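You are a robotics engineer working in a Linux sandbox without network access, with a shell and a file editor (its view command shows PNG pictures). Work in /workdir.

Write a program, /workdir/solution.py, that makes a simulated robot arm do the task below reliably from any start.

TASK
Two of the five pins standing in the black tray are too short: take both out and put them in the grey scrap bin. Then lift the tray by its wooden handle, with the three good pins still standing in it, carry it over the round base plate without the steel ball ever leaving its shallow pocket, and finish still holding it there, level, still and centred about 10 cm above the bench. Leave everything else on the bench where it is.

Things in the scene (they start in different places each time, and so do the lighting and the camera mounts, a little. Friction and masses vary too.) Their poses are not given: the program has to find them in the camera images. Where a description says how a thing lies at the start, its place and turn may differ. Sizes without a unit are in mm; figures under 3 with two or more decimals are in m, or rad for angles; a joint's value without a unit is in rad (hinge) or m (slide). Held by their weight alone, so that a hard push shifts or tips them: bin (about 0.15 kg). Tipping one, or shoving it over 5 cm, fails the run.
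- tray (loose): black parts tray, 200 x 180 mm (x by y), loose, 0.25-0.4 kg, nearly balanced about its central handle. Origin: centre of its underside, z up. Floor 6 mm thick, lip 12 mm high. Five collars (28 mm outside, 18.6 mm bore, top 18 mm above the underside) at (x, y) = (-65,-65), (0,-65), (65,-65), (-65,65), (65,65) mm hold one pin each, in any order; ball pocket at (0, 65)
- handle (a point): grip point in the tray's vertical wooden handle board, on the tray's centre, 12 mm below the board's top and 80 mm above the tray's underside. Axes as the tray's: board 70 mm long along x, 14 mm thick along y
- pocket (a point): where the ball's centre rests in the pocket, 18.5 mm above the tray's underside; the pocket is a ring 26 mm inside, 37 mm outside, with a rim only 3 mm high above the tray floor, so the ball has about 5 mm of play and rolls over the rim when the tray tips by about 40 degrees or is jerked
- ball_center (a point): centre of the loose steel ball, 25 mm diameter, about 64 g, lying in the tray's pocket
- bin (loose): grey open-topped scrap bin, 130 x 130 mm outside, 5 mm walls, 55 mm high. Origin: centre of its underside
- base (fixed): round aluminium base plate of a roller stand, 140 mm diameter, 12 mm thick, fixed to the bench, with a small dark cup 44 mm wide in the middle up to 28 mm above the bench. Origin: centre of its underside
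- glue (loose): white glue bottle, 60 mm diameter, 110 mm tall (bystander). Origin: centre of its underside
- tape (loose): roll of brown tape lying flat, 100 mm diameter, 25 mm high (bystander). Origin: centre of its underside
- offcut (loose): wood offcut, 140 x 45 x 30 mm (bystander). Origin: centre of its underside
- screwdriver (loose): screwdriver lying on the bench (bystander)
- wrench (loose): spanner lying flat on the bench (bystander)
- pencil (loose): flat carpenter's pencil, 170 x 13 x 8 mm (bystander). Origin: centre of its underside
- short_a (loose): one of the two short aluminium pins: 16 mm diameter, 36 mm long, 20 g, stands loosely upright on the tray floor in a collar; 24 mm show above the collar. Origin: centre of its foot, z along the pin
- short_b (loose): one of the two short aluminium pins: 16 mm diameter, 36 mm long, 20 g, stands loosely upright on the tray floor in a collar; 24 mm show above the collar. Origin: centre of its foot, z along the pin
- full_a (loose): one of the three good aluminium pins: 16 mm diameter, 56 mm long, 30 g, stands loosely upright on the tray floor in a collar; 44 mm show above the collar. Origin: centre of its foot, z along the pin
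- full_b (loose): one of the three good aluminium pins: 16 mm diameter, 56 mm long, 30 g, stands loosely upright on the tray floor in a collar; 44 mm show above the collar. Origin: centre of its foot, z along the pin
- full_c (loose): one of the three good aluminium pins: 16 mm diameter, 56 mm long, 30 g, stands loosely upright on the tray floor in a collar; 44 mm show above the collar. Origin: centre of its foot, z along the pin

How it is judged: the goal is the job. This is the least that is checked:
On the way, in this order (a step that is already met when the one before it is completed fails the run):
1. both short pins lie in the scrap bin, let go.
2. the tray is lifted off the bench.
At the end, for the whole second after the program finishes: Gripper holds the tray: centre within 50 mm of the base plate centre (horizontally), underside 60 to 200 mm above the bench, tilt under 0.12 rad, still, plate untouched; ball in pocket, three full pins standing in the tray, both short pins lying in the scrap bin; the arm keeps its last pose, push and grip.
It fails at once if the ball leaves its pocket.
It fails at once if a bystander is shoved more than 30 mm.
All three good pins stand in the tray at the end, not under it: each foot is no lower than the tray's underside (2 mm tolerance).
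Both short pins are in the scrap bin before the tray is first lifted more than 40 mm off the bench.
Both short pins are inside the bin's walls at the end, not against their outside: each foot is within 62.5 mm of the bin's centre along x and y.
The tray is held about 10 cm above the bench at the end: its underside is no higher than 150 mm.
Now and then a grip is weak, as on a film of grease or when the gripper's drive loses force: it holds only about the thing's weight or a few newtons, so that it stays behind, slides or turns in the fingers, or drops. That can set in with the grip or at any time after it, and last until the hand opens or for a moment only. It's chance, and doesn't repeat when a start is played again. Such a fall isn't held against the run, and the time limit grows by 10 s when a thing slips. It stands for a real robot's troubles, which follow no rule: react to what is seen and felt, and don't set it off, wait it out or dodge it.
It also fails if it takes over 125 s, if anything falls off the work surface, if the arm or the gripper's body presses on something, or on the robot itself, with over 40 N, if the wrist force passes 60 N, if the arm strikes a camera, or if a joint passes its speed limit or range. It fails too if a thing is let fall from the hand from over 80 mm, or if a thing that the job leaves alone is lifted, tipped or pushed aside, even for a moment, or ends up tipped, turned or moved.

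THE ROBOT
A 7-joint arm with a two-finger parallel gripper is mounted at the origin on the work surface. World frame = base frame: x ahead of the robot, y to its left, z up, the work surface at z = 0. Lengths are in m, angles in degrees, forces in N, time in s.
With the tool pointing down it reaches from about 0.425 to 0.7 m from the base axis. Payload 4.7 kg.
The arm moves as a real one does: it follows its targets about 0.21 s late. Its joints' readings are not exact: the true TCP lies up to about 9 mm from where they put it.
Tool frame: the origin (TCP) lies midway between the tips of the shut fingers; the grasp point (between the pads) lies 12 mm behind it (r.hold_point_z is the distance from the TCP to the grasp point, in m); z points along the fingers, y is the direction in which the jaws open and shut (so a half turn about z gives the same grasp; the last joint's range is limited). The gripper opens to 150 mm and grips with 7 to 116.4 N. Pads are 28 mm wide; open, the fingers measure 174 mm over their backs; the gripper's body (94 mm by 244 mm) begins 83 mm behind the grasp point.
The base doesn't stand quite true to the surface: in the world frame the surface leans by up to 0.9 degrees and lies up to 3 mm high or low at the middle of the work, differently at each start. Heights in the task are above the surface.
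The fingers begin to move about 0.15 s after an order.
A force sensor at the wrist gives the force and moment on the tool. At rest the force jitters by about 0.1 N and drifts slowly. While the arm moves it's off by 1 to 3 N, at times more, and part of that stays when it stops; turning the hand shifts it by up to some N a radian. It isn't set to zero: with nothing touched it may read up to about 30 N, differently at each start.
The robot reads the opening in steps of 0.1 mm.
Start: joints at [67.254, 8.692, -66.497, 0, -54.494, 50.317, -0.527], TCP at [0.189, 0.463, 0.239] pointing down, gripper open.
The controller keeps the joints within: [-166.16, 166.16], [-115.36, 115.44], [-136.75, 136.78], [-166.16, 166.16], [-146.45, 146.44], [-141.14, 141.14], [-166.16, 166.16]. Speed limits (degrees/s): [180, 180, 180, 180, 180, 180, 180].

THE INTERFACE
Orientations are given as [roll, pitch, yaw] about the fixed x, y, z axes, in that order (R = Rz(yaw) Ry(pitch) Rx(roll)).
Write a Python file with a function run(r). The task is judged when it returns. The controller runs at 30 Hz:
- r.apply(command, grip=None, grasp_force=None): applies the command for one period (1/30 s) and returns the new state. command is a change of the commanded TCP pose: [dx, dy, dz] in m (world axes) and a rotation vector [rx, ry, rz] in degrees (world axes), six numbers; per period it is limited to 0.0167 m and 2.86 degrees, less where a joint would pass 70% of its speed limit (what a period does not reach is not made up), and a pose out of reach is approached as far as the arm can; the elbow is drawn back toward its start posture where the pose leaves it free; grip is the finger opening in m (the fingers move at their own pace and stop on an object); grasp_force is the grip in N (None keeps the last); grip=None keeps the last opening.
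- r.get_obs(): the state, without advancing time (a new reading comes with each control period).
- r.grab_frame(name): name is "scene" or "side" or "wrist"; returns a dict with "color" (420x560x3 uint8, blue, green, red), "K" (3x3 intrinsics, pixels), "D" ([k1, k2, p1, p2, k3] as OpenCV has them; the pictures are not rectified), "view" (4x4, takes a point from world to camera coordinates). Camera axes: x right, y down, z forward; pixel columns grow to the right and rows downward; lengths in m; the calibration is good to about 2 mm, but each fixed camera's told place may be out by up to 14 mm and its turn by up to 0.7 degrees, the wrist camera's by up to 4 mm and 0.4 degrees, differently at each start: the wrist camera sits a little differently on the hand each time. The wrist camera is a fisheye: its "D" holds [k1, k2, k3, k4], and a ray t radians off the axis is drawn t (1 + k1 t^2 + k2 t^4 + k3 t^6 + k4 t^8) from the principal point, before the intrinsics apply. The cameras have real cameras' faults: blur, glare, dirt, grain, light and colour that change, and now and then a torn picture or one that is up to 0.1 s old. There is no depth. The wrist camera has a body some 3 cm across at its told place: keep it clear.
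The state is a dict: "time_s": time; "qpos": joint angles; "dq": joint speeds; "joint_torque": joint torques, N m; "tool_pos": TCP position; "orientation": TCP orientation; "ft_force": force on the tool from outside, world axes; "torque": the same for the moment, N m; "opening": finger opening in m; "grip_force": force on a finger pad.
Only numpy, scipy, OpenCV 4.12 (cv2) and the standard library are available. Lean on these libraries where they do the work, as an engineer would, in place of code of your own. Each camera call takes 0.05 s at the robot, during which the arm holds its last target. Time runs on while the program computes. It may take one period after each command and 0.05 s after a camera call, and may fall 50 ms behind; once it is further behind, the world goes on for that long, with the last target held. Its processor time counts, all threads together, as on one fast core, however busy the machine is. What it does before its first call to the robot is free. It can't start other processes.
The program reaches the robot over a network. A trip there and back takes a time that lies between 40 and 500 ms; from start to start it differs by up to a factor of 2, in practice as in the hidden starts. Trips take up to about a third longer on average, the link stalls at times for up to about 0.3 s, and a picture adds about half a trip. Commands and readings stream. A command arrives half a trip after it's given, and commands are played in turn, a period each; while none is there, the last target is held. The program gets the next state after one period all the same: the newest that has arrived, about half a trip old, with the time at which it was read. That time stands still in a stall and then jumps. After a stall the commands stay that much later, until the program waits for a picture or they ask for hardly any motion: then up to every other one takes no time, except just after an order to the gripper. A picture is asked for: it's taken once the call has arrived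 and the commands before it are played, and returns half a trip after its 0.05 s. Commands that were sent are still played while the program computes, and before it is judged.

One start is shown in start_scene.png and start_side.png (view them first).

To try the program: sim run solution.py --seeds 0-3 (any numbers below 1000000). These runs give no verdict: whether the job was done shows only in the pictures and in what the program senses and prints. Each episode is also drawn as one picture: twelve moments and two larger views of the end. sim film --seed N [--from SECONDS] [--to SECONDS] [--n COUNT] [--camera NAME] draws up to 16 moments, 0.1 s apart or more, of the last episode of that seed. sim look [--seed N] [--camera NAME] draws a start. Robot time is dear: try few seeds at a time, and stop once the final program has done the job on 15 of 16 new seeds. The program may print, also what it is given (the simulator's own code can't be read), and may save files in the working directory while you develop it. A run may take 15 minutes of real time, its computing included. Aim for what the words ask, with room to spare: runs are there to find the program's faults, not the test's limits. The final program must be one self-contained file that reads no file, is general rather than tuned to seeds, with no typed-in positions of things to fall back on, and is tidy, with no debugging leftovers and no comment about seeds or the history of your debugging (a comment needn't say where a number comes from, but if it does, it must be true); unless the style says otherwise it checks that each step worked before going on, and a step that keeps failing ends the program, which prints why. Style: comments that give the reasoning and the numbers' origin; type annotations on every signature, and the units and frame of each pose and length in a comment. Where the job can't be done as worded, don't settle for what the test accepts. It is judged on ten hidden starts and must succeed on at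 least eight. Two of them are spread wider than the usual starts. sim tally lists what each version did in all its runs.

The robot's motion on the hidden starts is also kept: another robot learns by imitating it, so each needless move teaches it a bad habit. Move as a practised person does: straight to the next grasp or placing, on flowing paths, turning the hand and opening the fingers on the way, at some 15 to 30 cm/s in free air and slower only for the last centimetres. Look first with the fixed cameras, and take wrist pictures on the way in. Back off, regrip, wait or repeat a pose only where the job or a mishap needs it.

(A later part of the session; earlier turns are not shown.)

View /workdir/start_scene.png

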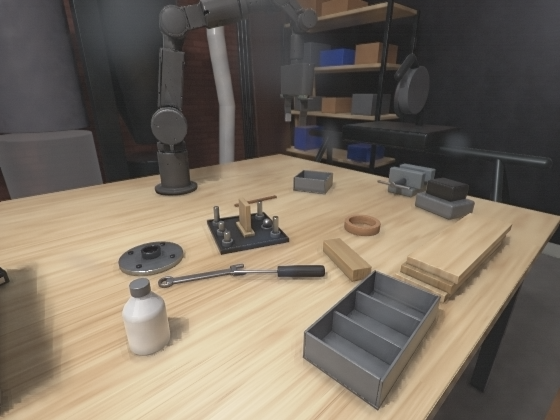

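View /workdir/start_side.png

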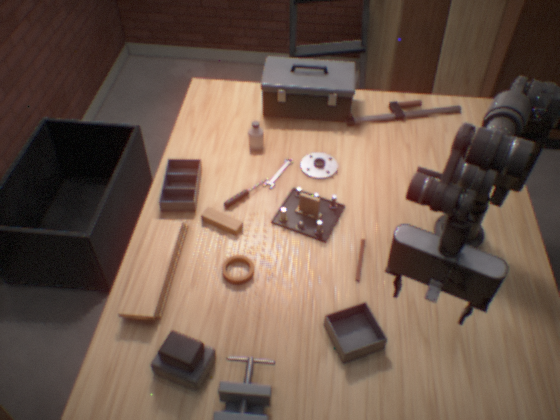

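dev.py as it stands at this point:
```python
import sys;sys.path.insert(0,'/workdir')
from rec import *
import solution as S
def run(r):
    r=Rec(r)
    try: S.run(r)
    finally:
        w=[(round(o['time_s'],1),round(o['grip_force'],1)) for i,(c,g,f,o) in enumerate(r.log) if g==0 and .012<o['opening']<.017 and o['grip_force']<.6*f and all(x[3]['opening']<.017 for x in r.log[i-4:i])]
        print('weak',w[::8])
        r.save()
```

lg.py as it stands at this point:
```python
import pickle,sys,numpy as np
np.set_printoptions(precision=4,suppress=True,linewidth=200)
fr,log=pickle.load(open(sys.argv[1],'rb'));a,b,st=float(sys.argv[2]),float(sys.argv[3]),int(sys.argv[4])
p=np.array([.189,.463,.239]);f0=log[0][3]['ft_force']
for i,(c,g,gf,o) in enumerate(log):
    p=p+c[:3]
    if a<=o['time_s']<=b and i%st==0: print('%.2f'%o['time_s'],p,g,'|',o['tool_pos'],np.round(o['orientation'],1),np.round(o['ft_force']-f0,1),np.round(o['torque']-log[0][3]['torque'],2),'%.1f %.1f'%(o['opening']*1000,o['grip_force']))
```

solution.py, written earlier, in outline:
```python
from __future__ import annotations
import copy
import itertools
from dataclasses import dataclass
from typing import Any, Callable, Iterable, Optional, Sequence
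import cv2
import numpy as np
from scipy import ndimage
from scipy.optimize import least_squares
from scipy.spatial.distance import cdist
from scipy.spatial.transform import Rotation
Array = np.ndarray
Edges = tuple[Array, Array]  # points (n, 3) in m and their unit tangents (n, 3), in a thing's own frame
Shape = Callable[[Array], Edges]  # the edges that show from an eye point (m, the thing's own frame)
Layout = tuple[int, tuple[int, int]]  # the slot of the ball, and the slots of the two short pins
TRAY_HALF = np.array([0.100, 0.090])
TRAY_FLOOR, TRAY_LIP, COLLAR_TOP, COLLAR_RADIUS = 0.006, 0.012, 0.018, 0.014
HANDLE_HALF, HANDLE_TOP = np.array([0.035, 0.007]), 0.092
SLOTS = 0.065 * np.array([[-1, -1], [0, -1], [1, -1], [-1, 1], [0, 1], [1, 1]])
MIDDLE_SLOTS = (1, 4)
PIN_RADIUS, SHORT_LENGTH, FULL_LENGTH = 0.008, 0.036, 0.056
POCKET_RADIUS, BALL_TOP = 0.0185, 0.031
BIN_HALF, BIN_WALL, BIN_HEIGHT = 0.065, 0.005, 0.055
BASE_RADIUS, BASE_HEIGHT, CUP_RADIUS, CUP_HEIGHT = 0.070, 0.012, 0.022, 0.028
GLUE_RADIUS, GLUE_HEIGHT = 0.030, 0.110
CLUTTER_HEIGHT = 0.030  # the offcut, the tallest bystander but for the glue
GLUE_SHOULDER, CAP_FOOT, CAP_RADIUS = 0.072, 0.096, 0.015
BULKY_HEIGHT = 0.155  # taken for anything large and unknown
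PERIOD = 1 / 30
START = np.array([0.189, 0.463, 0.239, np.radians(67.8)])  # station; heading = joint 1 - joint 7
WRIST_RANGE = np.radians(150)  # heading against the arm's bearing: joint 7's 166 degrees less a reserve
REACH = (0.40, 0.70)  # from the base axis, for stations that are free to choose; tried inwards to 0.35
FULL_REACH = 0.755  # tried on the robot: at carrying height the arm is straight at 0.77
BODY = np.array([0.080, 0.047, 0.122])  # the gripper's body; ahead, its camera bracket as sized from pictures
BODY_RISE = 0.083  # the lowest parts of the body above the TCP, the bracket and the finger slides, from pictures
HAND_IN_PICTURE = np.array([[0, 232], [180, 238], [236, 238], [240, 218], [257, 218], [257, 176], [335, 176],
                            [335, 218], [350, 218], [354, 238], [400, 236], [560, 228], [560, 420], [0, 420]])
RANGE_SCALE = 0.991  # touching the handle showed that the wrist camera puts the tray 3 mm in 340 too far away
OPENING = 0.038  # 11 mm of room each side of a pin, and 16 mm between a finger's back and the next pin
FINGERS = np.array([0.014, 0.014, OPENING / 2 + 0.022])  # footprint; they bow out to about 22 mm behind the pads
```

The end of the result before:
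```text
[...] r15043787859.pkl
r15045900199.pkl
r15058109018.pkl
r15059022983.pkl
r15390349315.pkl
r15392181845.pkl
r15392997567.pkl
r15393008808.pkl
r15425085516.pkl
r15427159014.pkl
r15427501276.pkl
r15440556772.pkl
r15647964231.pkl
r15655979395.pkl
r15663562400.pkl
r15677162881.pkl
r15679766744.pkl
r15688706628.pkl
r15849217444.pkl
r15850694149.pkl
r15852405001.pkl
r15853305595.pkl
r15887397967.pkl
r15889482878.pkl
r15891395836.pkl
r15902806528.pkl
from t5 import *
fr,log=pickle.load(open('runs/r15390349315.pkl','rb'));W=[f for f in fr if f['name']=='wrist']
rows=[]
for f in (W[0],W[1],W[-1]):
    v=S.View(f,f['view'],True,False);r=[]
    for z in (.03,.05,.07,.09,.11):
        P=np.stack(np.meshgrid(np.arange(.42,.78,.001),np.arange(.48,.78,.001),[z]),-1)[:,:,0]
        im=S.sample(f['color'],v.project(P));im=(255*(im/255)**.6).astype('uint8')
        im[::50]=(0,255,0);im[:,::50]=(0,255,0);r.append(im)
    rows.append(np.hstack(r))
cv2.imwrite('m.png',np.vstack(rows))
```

```bash
cd /workdir && sim run dev.py --seeds 109 2>&1 | tail; f=$(ls -t runs/*.pkl | head -1); python - <<E
import pickle,numpy as np
np.set_printoptions(precision=3,suppress=True,linewidth=200)
fr,log=pickle.load(open("$f",'rb'))
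F=np.array([o['ft_force'] for *_,o in log]);F-=F[0];t=np.array([o['time_s'] for *_,o in log])
n=np.linalg.norm(F,axis=1)
for i in np.sort(np.argsort(-n)[:14]): print(round(t[i],2),F[i],log[i][3]['tool_pos'],log[i][3]['opening'])
E
python lg.py $f 21.5 27 4
```

```text
seed 109: ran (25.18 s, 0.27 s of it while the program computed)
  peaks (forces smoothed over 0.04 s; joint_speed as a share of its limit): {'wrist_N': 22.05, 'joint_speed': 0.33}
  printed:
    Done: the short pins are in the bin and the tray is held over the base plate.
    weak []
    saved /workdir/runs/r16436713429.pkl
seed 109 drawn, picture: /workdir/pics/film_64_109.png
1 run
2.26 [-7.991  4.993  0.768] [0.193 0.456 0.233] 0.099015
4.22 [-5.55   7.716  0.759] [0.32  0.253 0.135] 0.03801
8.0 [-3.439  4.736 -1.163] [0.388 0.355 0.089] 0.01533
9.1 [-4.434  7.706  0.347] [0.389 0.352 0.077] 0.03801
9.11 [-4.129  6.698 -0.181] [0.39  0.351 0.079] 0.03801
10.48 [-3.523  5.536  0.192] [0.419 0.268 0.132] 0.03801
11.28 [-0.425  6.619  2.552] [0.518 0.113 0.128] 0.03801
14.5 [-3.598  4.616  0.683] [0.368 0.358 0.109] 0.015225
17.54 [-2.832  5.34   0.711] [0.413 0.272 0.133] 0.03801
17.54 [-2.832  5.34   0.711] [0.413 0.272 0.133] 0.03801
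19.54 [ 2.958  0.617 -6.722] [0.475 0.104 0.063] 0.013755
19.58 [ 0.286 -0.639 -6.441] [0.473 0.103 0.065] 0.013755
21.38 [ 0.478 -2.775 -5.203] [ 0.501 -0.134  0.167] 0.013755
23.53 [ 3.068 18.99  -0.394] [ 0.543 -0.435  0.164] 0.013755
21.53 [ 0.5204 -0.2781  0.1664] 0.0 | [ 0.5047 -0.1633  0.1668] [-179.8   -0.1  100.6] [ 1.  -0.4 -4.6] [-0.16 -0.38 -0.01] 13.8 69.8
21.66 [ 0.5234 -0.3031  0.1664] 0.0 | [ 0.5074 -0.1867  0.1668] [-179.8   -0.1  100.4] [ 0.6 -0.1 -4.9] [-0.16 -0.38 -0.03] 13.8 69.8
21.80 [ 0.5263 -0.3282  0.1664] 0.0 | [ 0.5106 -0.2132  0.1667] [-179.8   -0.1  100.2] [-0.4 -0.3 -4. ] [-0.2  -0.32 -0.04] 13.8 69.8
21.93 [ 0.5293 -0.3532  0.1664] 0.0 | [ 0.514  -0.2383  0.1666] [-179.8   -0.1  100. ] [ 0.6  0.3 -4.1] [-0.2  -0.37 -0.02] 13.8 69.8
22.07 [ 0.5322 -0.3782  0.1664] 0.0 | [ 0.517  -0.2648  0.1665] [-179.8   -0.1   99.7] [ 0.6  0.  -4.3] [-0.19 -0.38 -0.  ] 13.8 69.8
22.17 [ 0.5352 -0.4033  0.1664] 0.0 | [ 0.5191 -0.282   0.1665] [-179.8   -0.1   99.6] [ 1.   0.2 -4.2] [-0.19 -0.38 -0.03] 13.8 69.8
22.32 [ 0.5379 -0.4264  0.1664] 0.0 | [ 0.5226 -0.3117  0.1664] [-179.8   -0.1   99.3] [ 1.1 -0.8 -3.8] [-0.2  -0.36 -0.01] 13.8 69.8
22.47 [ 0.5399 -0.443   0.1664] 0.0 | [ 0.5257 -0.3382  0.1663] [-179.8   -0.1   99.1] [ 0.8 -0.6 -4.4] [-0.19 -0.37 -0.05] 13.8 69.8
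22.60 [ 0.5409 -0.4512  0.1664] 0.0 | [ 0.5286 -0.3633  0.1662] [-179.8   -0.1   98.8] [ 1.1 -1.  -4.7] [-0.22 -0.37 -0.01] 13.8 69.8
22.72 [ 0.5411 -0.4531  0.1664] 0.0 | [ 0.5312 -0.3851  0.1661] [-179.8   -0.2   98.6] [ 0.3  0.2 -3.3] [-0.22 -0.38 -0.  ] 13.8 69.8
22.88 [ 0.5411 -0.4531  0.1664] 0.0 | [ 0.5349 -0.414   0.1658] [-179.8   -0.1   98.4] [ 0.7 -0.3 -4.2] [-0.25 -0.35 -0.03] 13.8 69.8
22.96 [ 0.5411 -0.4531  0.1664] 0.0 | [ 0.5374 -0.4278  0.1655] [-180.     0.1   98.2] [ 0.7 -0.9 -2.9] [-0.27 -0.34 -0.03] 13.8 69.8
```

```bash
cd /workdir && cat t5.py; python lg.py runs/r16436713429.pkl 22.9 27 1; cat > t12.py <<'E'
import pickle,sys,numpy as np,cv2
import solution as S
np.set_printoptions(precision=3,suppress=True,linewidth=200)
fr,log=pickle.load(open(sys.argv[1],'rb'))
print([(f['name'],round(f['obs']['time_s'],1)) for f in fr])
sd=[f for f in fr if f['name']=='side'][0];sc=[f for f in fr if f['name']=='scene'][0]
side=S.View(sd,np.array(sd['view']),False,False)
b=S.bulky_rim(side);print(len(b),b.min(0),b.max(0))
im=cv2.resize(sd['color'],None,fx=3,fy=3,interpolation=cv2.INTER_CUBIC)
for p in side.project(b): cv2.circle(im,tuple(int(x) for x in p*3+1),1,(0,255,0),-1)
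P=np.stack(np.meshgrid(np.arange(.25,.85,.001),np.arange(-.8,-.25,.001),[0.]),-1)[:,:,0]
out=[]
for f,fe in ((sd,False),([f for f in fr if f['name']=='wrist'][1],True),([f for f in fr if f['name']=='wrist'][3],True)):
    v=S.View(f,np.array(f['view']),fe,False);pl=S.sample(f['color'],v.project(P))
    for p in b: cv2.circle(pl,(int((p[0]-.25)*1000),int((p[1]+.8)*1000)),1,(0,255,0),-1)
    cv2.circle(pl,(541-250,800-453),4,(0,0,255),-1)
    pl[::50,:10]=255
    out.append(pl)
cv2.imwrite('m.png',np.vstack([im[:600,:1680],np.hstack(out)[:,:1680]]))
E
python t12.py runs/r16436713429.pkl
```

View /workdir/m.png

```text
import pickle,glob,cv2,numpy as np
import solution as S
class Fake:
    hold_point_z=.0115
    def __init__(s,fr): s.fr=fr;s.o=fr[2]['obs']
    def get_obs(s): return s.o
    def grab_frame(s,n): return next(f for f in s.fr if f['name']==n)
if __name__=='__main__':
  for p in sorted(glob.glob('runs/*'))+sorted(glob.glob('data/p*')):
    fr,log=pickle.load(open(p,'rb'));j=S.Job(Fake(fr))
    b=j.bulky;m=(abs(b[:,0]-.55)<.1)&(b[:,1]<0)
    print('   bulky',len(b),'front',b[m,1].max(initial=-9),'x',b[b[:,1]<-.5,0].min(initial=9),b[b[:,1]<-.5,0].max(initial=0),'other',(b[:,1]>-.5).sum())
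    for f in [f for f in fr[3:] if f['name']=='wrist'][:2]:
        j.measure_tray(S.View(f,j.mount_fix@f['view'],True,True),.048)
    print('   corr',[np.round((t.pose-t.surveyed)[:2]*1000) for t in j.things()])
22.92 [ 0.5411 -0.4531  0.1664] 0.0 | [ 0.536  -0.421   0.1657] [-179.9   -0.    98.3] [ 0.7 -1.4 -3.3] [-0.26 -0.35 -0.03] 13.8 69.8
22.95 [ 0.5411 -0.4531  0.1664] 0.0 | [ 0.5371 -0.4265  0.1656] [-180.     0.    98.3] [ 0.4 -1.  -2.8] [-0.26 -0.34 -0.01] 13.8 69.8
22.96 [ 0.5411 -0.4531  0.1664] 0.0 | [ 0.5374 -0.4278  0.1655] [-180.     0.1   98.2] [ 0.7 -0.9 -2.9] [-0.27 -0.34 -0.03] 13.8 69.8
23.53 [ 0.5411 -0.4531  0.1664] 0.0 | [ 0.5427 -0.4355  0.1642] [-179.2   -1.3   98.4] [ 3.1 19.  -0.4] [ 5.12 -0.89 -1.21] 13.8 70.1
[('side', 0.4), ('scene', 0.9), ('wrist', 1.6), ('wrist', 3.5), ('wrist', 9.7), ('wrist', 16.9), ('wrist', 23.5)]
438 [ 0.36 -0.78  0.  ] [ 0.75 -0.54  0.  ]
```

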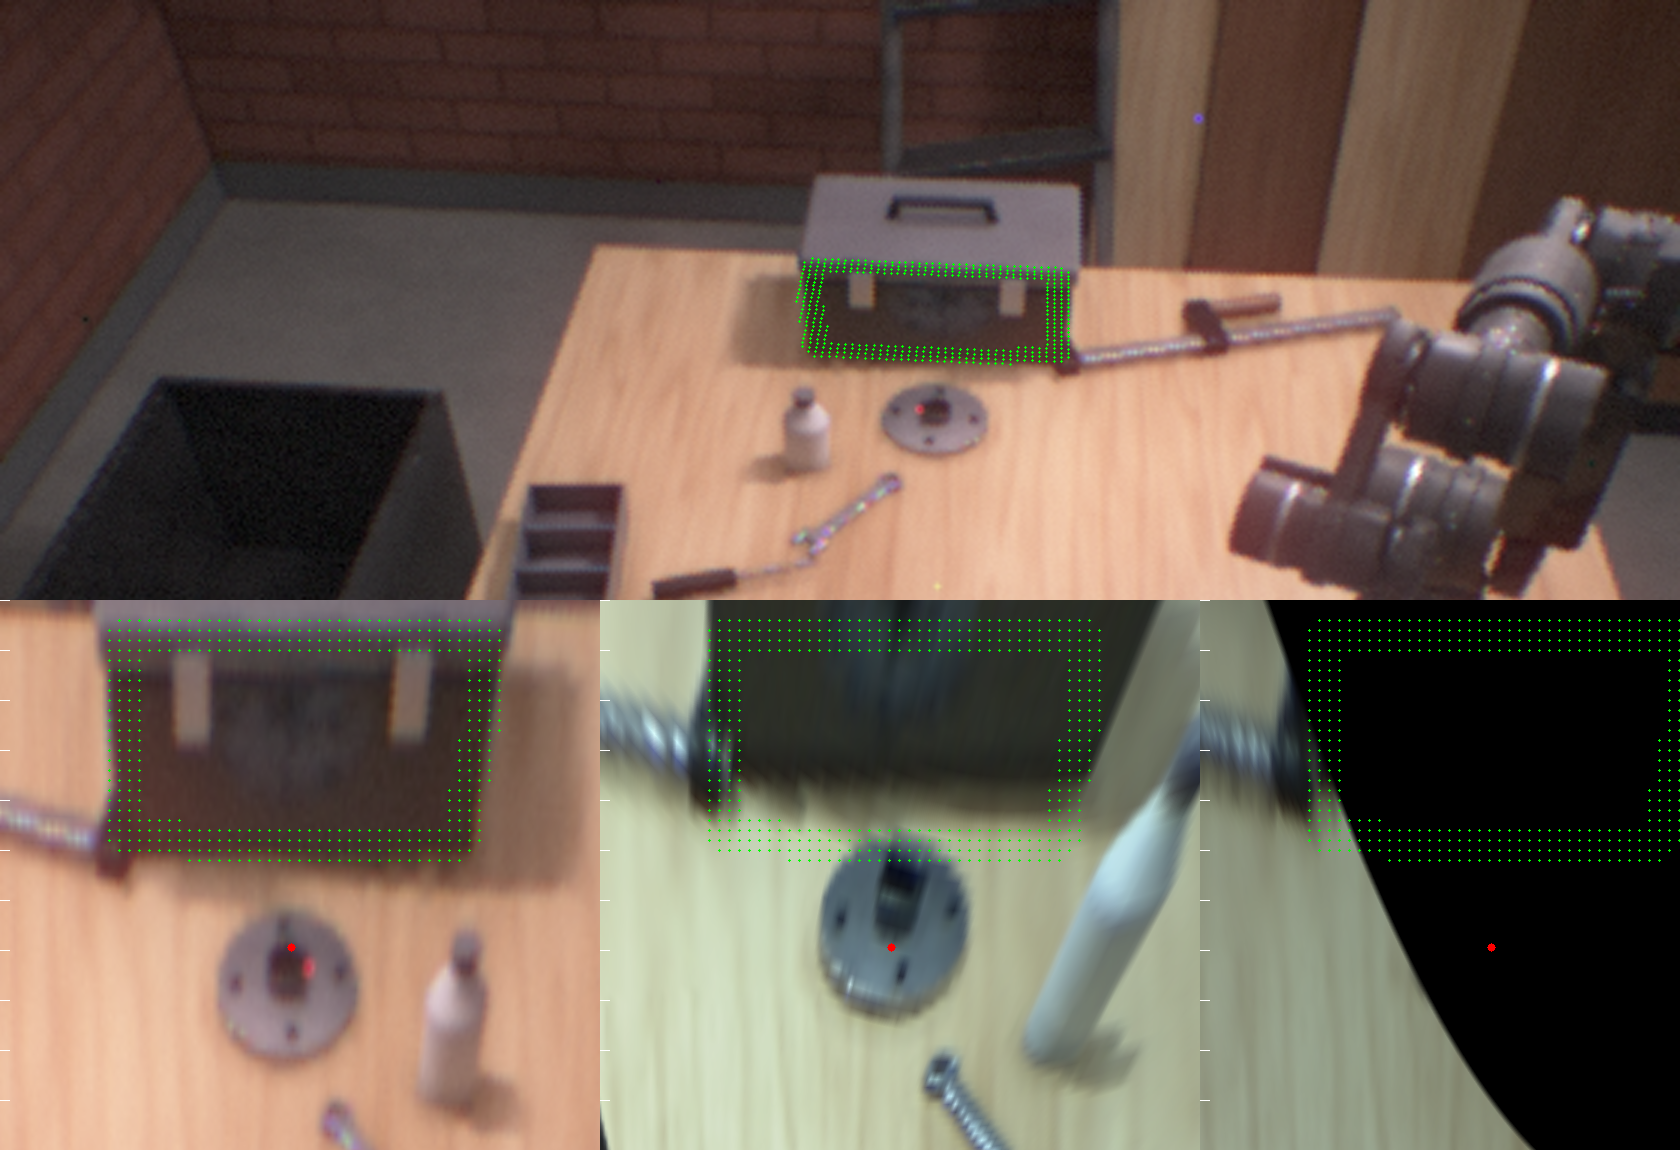

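```bash
cd /workdir && cat > t13.py <<'E'
import pickle,glob,numpy as np,sys
import solution as S
from t5 import Fake
np.set_printoptions(precision=0,suppress=True,linewidth=200)
seen=set()
for p in sorted(glob.glob('runs/*'))+sorted(glob.glob('data/p*')):
    fr,log=pickle.load(open(p,'rb'))
    key=tuple(np.round(np.array(fr[0]['view']).ravel(),4))
    if key in seen: continue
    seen.add(key)
    try: j=S.Job(Fake(fr))
    except Exception as e: print(p,e);continue
    W=[S.View(f,j.mount_fix@f['view'],True,True) for f in fr[3:] if f['name']=='wrist'][:3]
    if not W: continue
    t0=j.tray.copy();j.measure_tray(W[0],.048);sh=j.tray[:2]-t0[:2]
    print(p[-12:],'tray',j.tray[:3]*1000,'tilt',np.round(j.tray[3:5]*1000),'shift',sh*1000)
    for n,t in (('base',j.base),('bin',j.bin)):
        s=''
        for v in [j.start_view]+W:
            u=S.Sighting(t.shape,t.surveyed+np.r_[sh,0,0,0,0]);u.error=1;u.refine(v,j.bench)
            if u.error<1: s+=' d%.2f %s'%(np.linalg.norm(v.eye[:2]-u.pose[:2]),(u.pose-t.surveyed)[:2]*1000)
        print('    ',n,t.surveyed[:2]*1000,s,'=>',(t.pose-t.surveyed)[:2]*1000)
print(j.start_view.eye,W[0].eye,[np.linalg.inv(f['view'])[:3,3]*1000 for f in fr[:2]],fr[0]['K'],fr[1]['K'],fr[2]['K'])
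E
python t13.py
```

```text
43787859.pkl tray [518.  43.  -2.] tilt [-17.  28.] shift [  9. -11.]
     base [500. 426.]  d0.33 [ 11. -12.] d0.21 [  3. -11.] => [  3. -12.]
     bin [ 534. -411.]  d0.64 [ 11. -15.] => [ 11. -15.]
45900199.pkl tray [521. -60.  -3.] tilt [ 20. -12.] shift [-14.  -0.]
     base [520. 203.]  d0.11 [-7. -0.] => [-7. -0.]
     bin [ 558. -442.]  d0.55 [-15.  -4.] => [-15.  -4.]
58109018.pkl tray [522. -31.  -5.] tilt [7. 3.] shift [-28.   5.]
     base [ 525. -358.]  d0.49 [-29.   2.] d0.51 [-30.   2.] => [-29.   2.]
     bin [465. 302.]  d0.33 [-27. -10.] d0.16 [-25.  -7.] => [-25.  -7.]
59022983.pkl tray [568.  33.  -7.] tilt [24. -6.] shift [-1. -6.]
     base [579. 302.]  d0.45 [  6. -13.] d0.12 [ 0. -6.] d0.43 [-0.  1.] d0.42 [-0.  1.] => [-0. -7.]
     bin [ 402. -402.]  => [-1. -6.]
92181845.pkl tray [574.   1.  -6.] tilt [8. 3.] shift [-20.   7.]
     base [ 524. -304.]  d0.46 [-21.  -1.] d0.47 [-21.  -1.] d0.47 [-21.  -1.] => [-21.  -1.]
     bin [415. 320.]  d0.28 [-12.  -1.] => [-12.  -1.]
93008808.pkl tray [603. -50.  -5.] tilt [26. -1.] shift [ -1. -10.]
     base [421. 302.]  d0.33 [  4. -16.] d0.51 [ 0. -1.] d0.51 [-2.  2.] => [  4. -16.]
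     bin [ 466. -407.]  d0.55 [  4. -16.] => [  4. -16.]
25085516.pkl tray [573.   4.  -9.] tilt [ 6. 18.] shift [-16. -11.]
     base [ 450. -417.]  => [-16. -11.]
     bin [431. 312.]  => [-16. -11.]
27159014.pkl tray [610.  -6.  -3.] tilt [ 7. 15.] shift [11. -5.]
     base [480. 262.]  d0.40 [ 16. -14.] d0.11 [ 7. -6.] d0.46 [8. 0.] d0.44 [8. 3.] => [ 7. -6.]
     bin [ 435. -295.]  => [11. -5.]
27501276.pkl tray [604. 127.  -3.] tilt [3. 5.] shift [ 0. -7.]
     base [366. 426.]  d0.19 [  5. -12.] d0.21 [ 2. -5.] d0.53 [ 4. -9.] d0.41 [-0. -2.] => [  5. -12.]
     bin [ 441. -270.]  => [ 0. -7.]
40556772.pkl tray [537. 105.  -6.] tilt [-6. 25.] shift [  2. -29.]
     base [475. 441.]  d0.29 [  6. -24.] d0.15 [  3. -22.] d0.48 [  2. -15.] d0.46 [  1. -22.] => [  3. -24.]
     bin [ 401. -264.]  => [  2. -29.]
47964231.pkl tray [521. -89.  -5.] tilt [ 3. -8.] shift [-4. 11.]
     base [ 435. -432.]  d0.51 [-5.  8.] d0.70 [-9.  6.] d0.70 [-7.  3.] => [-5.  8.]
     bin [553. 385.]  d0.37 [4. 3.] d0.32 [-1.  8.] => [-1.  8.]
55979395.pkl tray [496.  97.  -8.] tilt [ 6. -7.] shift [-23.  -1.]
     base [495. 441.]  d0.28 [-17.  -5.] d0.21 [-20.  -1.] d0.49 [-19.   0.] d0.51 [-19.   5.] => [-20.  -1.]
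     bin [ 552. -373.]  => [-23.  -1.]
63562400.pkl tray [575. 103.  -7.] tilt [-8. 17.] shift [-14. -16.]
     base [366. 272.]  d0.11 [-10. -15.] d0.53 [-13.   3.] d0.53 [-13.   3.] => [-10. -15.]
     bin [ 549. -383.]  => [-14. -16.]
77162881.pkl tray [ 536. -108.   -7.] tilt [10. 21.] shift [  2. -13.]
     base [ 455. -313.]  d0.40 [  2. -27.] d0.41 [  2. -27.] d0.63 [  4. -36.] => [  2. -27.]
     bin [367. 267.]  d0.21 [  7. -16.] => [  7. -16.]
79766744.pkl tray [485. 111.  -8.] tilt [-9. 23.] shift [10. -7.]
     base [ 435. -358.]  d0.64 [ 15. -20.] d0.65 [ 10. -14.] => [ 15. -20.]
     bin [455. 452.]  d0.27 [ 11. -14.] d0.20 [ 6. -9.] => [ 7. -9.]
88706628.pkl tray [ 575. -117.   -8.] tilt [  4. -14.] shift [  1. -12.]
     base [ 515. -348.]  d0.44 [ -2. -20.] d0.41 [ -2. -18.] d0.58 [ -1. -25.] => [ -2. -20.]
     bin [397. 311.]  d0.25 [  2. -11.] => [  2. -11.]
49217444.pkl tray [624.  31.  -8.] tilt [16. 13.] shift [-20.   7.]
     base [ 569. -348.]  d0.56 [-23.  -1.] d0.52 [-25.   3.] => [-20.   7.]
     bin [480. 253.]  => [-20.   7.]
52405001.pkl tray [501. -40.  -2.] tilt [26. -6.] shift [ 2. 10.]
     base [ 430. -353.]  d0.47 [-4.  9.] d0.48 [-3.  7.] d0.52 [-4.  5.] => [-4.  9.]
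     bin [348. 335.]  => [ 2. 10.]
87397967.pkl tray [487. -36.  -3.] tilt [8. 7.] shift [ -3. -11.]
     base [ 341. -263.]  d0.45 [ -0. -20.] d0.46 [ -0. -20.] d0.41 [  1. -18.] => [ -0. -20.]
     bin [406. 375.]  d0.26 [ -0. -26.] => [ -0. -26.]
89482878.pkl tray [506.  81.  -4.] tilt [ 3. 30.] shift [ 1. -3.]
     base [ 500. -388.]  d0.64 [ -0. -11.] d0.64 [  1. -13.] d0.64 [  0. -12.] => [ -0. -11.]
     bin [392. 444.]  d0.21 [  0. -13.] d0.20 [  1. -13.] d0.20 [  0. -13.] d0.20 [  0. -12.] => [  2. -12.]
91395836.pkl tray [562.  47.  -6.] tilt [11. 10.] shift [-17.  13.]
     base [534. 312.]  d0.38 [-10.   5.] d0.14 [-14.  15.] d0.46 [-15.  25.] d0.46 [-16.  25.] => [-14.  15.]
     bin [ 450. -246.]  => [-17.  13.]
02806528.pkl tray [585. 117.  -8.] tilt [ 25. -14.] shift [-9. 28.]
     base [ 559. -492.]  d0.79 [-14.  13.] d0.77 [-10.  13.] => [-9. 28.]
     bin [505. 321.]  d0.35 [-6.  7.] d0.13 [-8. 10.] => [-8. 11.]
36713429.pkl tray [476. 103.  -2.] tilt [ 5. 18.] shift [ -4. -21.]
     base [ 540. -402.]  d0.75 [  2. -51.] d0.74 [ -3. -50.] => [  2. -51.]
     bin [382. 390.]  d0.23 [ -4. -23.] => [ -4. -27.]
ata/p000.pkl tray [529.  85.  -3.] tilt [ -0. -12.] shift [ -0. -13.]
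     base [ 549. -348.]  d0.54 [ -1. -27.] d0.32 [  1. -23.] d0.14 [  4. -19.] => [ -1. -27.]
     bin [421. 384.]  d0.27 [  1. -20.] => [  1. -20.]
ata/p001.pkl tray [ 568. -102.   -3.] tilt [13. 18.] shift [ -6. -12.]
     base [ 505. -343.]  d0.53 [ -8. -19.] d0.31 [ -7. -14.] d0.19 [-6. -7.] => [ -8. -19.]
     bin [455. 384.]  d0.29 [ -3. -14.] => [ -3. -12.]
03706135.pkl tray [583.  -9.  -5.] tilt [ 13. -12.] shift [-16.  -8.]
     base [519. 242.]  d0.37 [-12.   5.] => [-16.  -8.]
     bin [ 572. -251.]  d0.43 [-15. -11.] => [-15. -11.]
48508266.pkl tray [529.  80.  -6.] tilt [8. 7.] shift [-11.  -8.]
     base [ 569. -373.]  d0.56 [-18. -26.] => [-18. -26.]
     bin [548. 457.]  d0.34 [ -7. -12.] d0.29 [-11.  -5.] d0.58 [-10.   3.] => [-11.  -5.]
88062592.pkl tray [482. -32.  -4.] tilt [-6.  3.] shift [ 2. 18.]
     base [559. 391.]  d0.38 [ 9. 12.] d0.25 [ 3. 20.] d0.54 [ 4. 24.] => [ 2. 15.]
     bin [ 373. -314.]  d0.48 [ 3. 22.] => [ 3. 22.]
95292610.pkl tray [541. -88.  -3.] tilt [ 6. 22.] shift [-13.  -8.]
     base [ 401. -278.]  d0.47 [-10. -11.] => [-10. -11.]
     bin [524. 453.]  d0.32 [ -9. -18.] d0.57 [-11.  -6.] => [-13. -15.]
45464001.pkl tray [528. -84.  -6.] tilt [ 16. -16.] shift [-11. -24.]
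     base [356. 297.]  d0.46 [-13.  -6.] => [-11. -24.]
     bin [ 436. -294.]  d0.49 [-13. -35.] => [-13. -35.]
70168018.pkl tray [576. -75.  -6.] tilt [-10.   4.] shift [-33.  -5.]
     base [361. 277.]  d0.44 [-29.   2.] => [-33.  -5.]
     bin [ 441. -412.]  d0.60 [-36. -11.] => [-36. -11.]
12418097.pkl tray [588.  -6.  -5.] tilt [22.  2.] shift [ -6. -40.]
     base [ 470. -328.]  d0.56 [-13. -62.] => [-13. -62.]
     bin [470. 361.]  d0.33 [ -8. -43.] d0.45 [ -9. -33.] => [ -8. -43.]
72512471.pkl tray [559. -61.  -6.] tilt [0. 3.] shift [-15.  -0.]
     base [440. 367.]  d0.28 [-8. -9.] d0.50 [-10.   6.] => [-8. -9.]
     bin [ 411. -427.]  d0.62 [-22. -16.] => [-22. -16.]
56435907.pkl tray [602.  15.  -7.] tilt [ 15. -15.] shift [3. 1.]
     base [ 530. -254.]  d0.43 [  6. -10.] => [  6. -10.]
     bin [363. 242.]  d0.40 [7. 8.] => [3. 1.]
10618698.pkl tray [ 475. -121.   -4.] tilt [ 9. -9.] shift [-25.   4.]
     base [ 400. -423.]  d0.60 [-35.   6.] => [-35.   6.]
     bin [553. 355.]  d0.37 [-18.  -8.] d0.19 [-17.  -4.] d0.47 [-18.  -2.] => [-17.  -4.]
16630968.pkl tray [501.  22.  -7.] tilt [ 19. -13.] shift [-4. -7.]
     base [ 425. -309.]  d0.49 [ -3. -11.] => [ -3. -11.]
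     bin [460. 413.]  d0.28 [  6. -13.] d0.54 [ 2. -1.] => [  6. -13.]
60834934.pkl tray [568.  12.  -3.] tilt [-5. 19.] shift [-21.   8.]
     base [599. 392.]  d0.39 [-17.   2.] d0.25 [-23.  11.] d0.52 [-24.   4.] => [-24.   7.]
     bin [ 567. -393.]  d0.54 [-23.   8.] => [-23.   8.]
[0. 1. 0.] [1. 0. 0.] [array([ 463., 1244., 1309.]), array([1120., -474.,  352.])] [[531.   0. 287.]
 [  0. 531. 213.]
 [  0.   0.   1.]] [[305.   0. 280.]
 [  0. 305. 210.]
 [  0.   0.   1.]] [[187.   0. 288.]
 [  0. 187. 211.]
 [  0.   0.   1.]]
```

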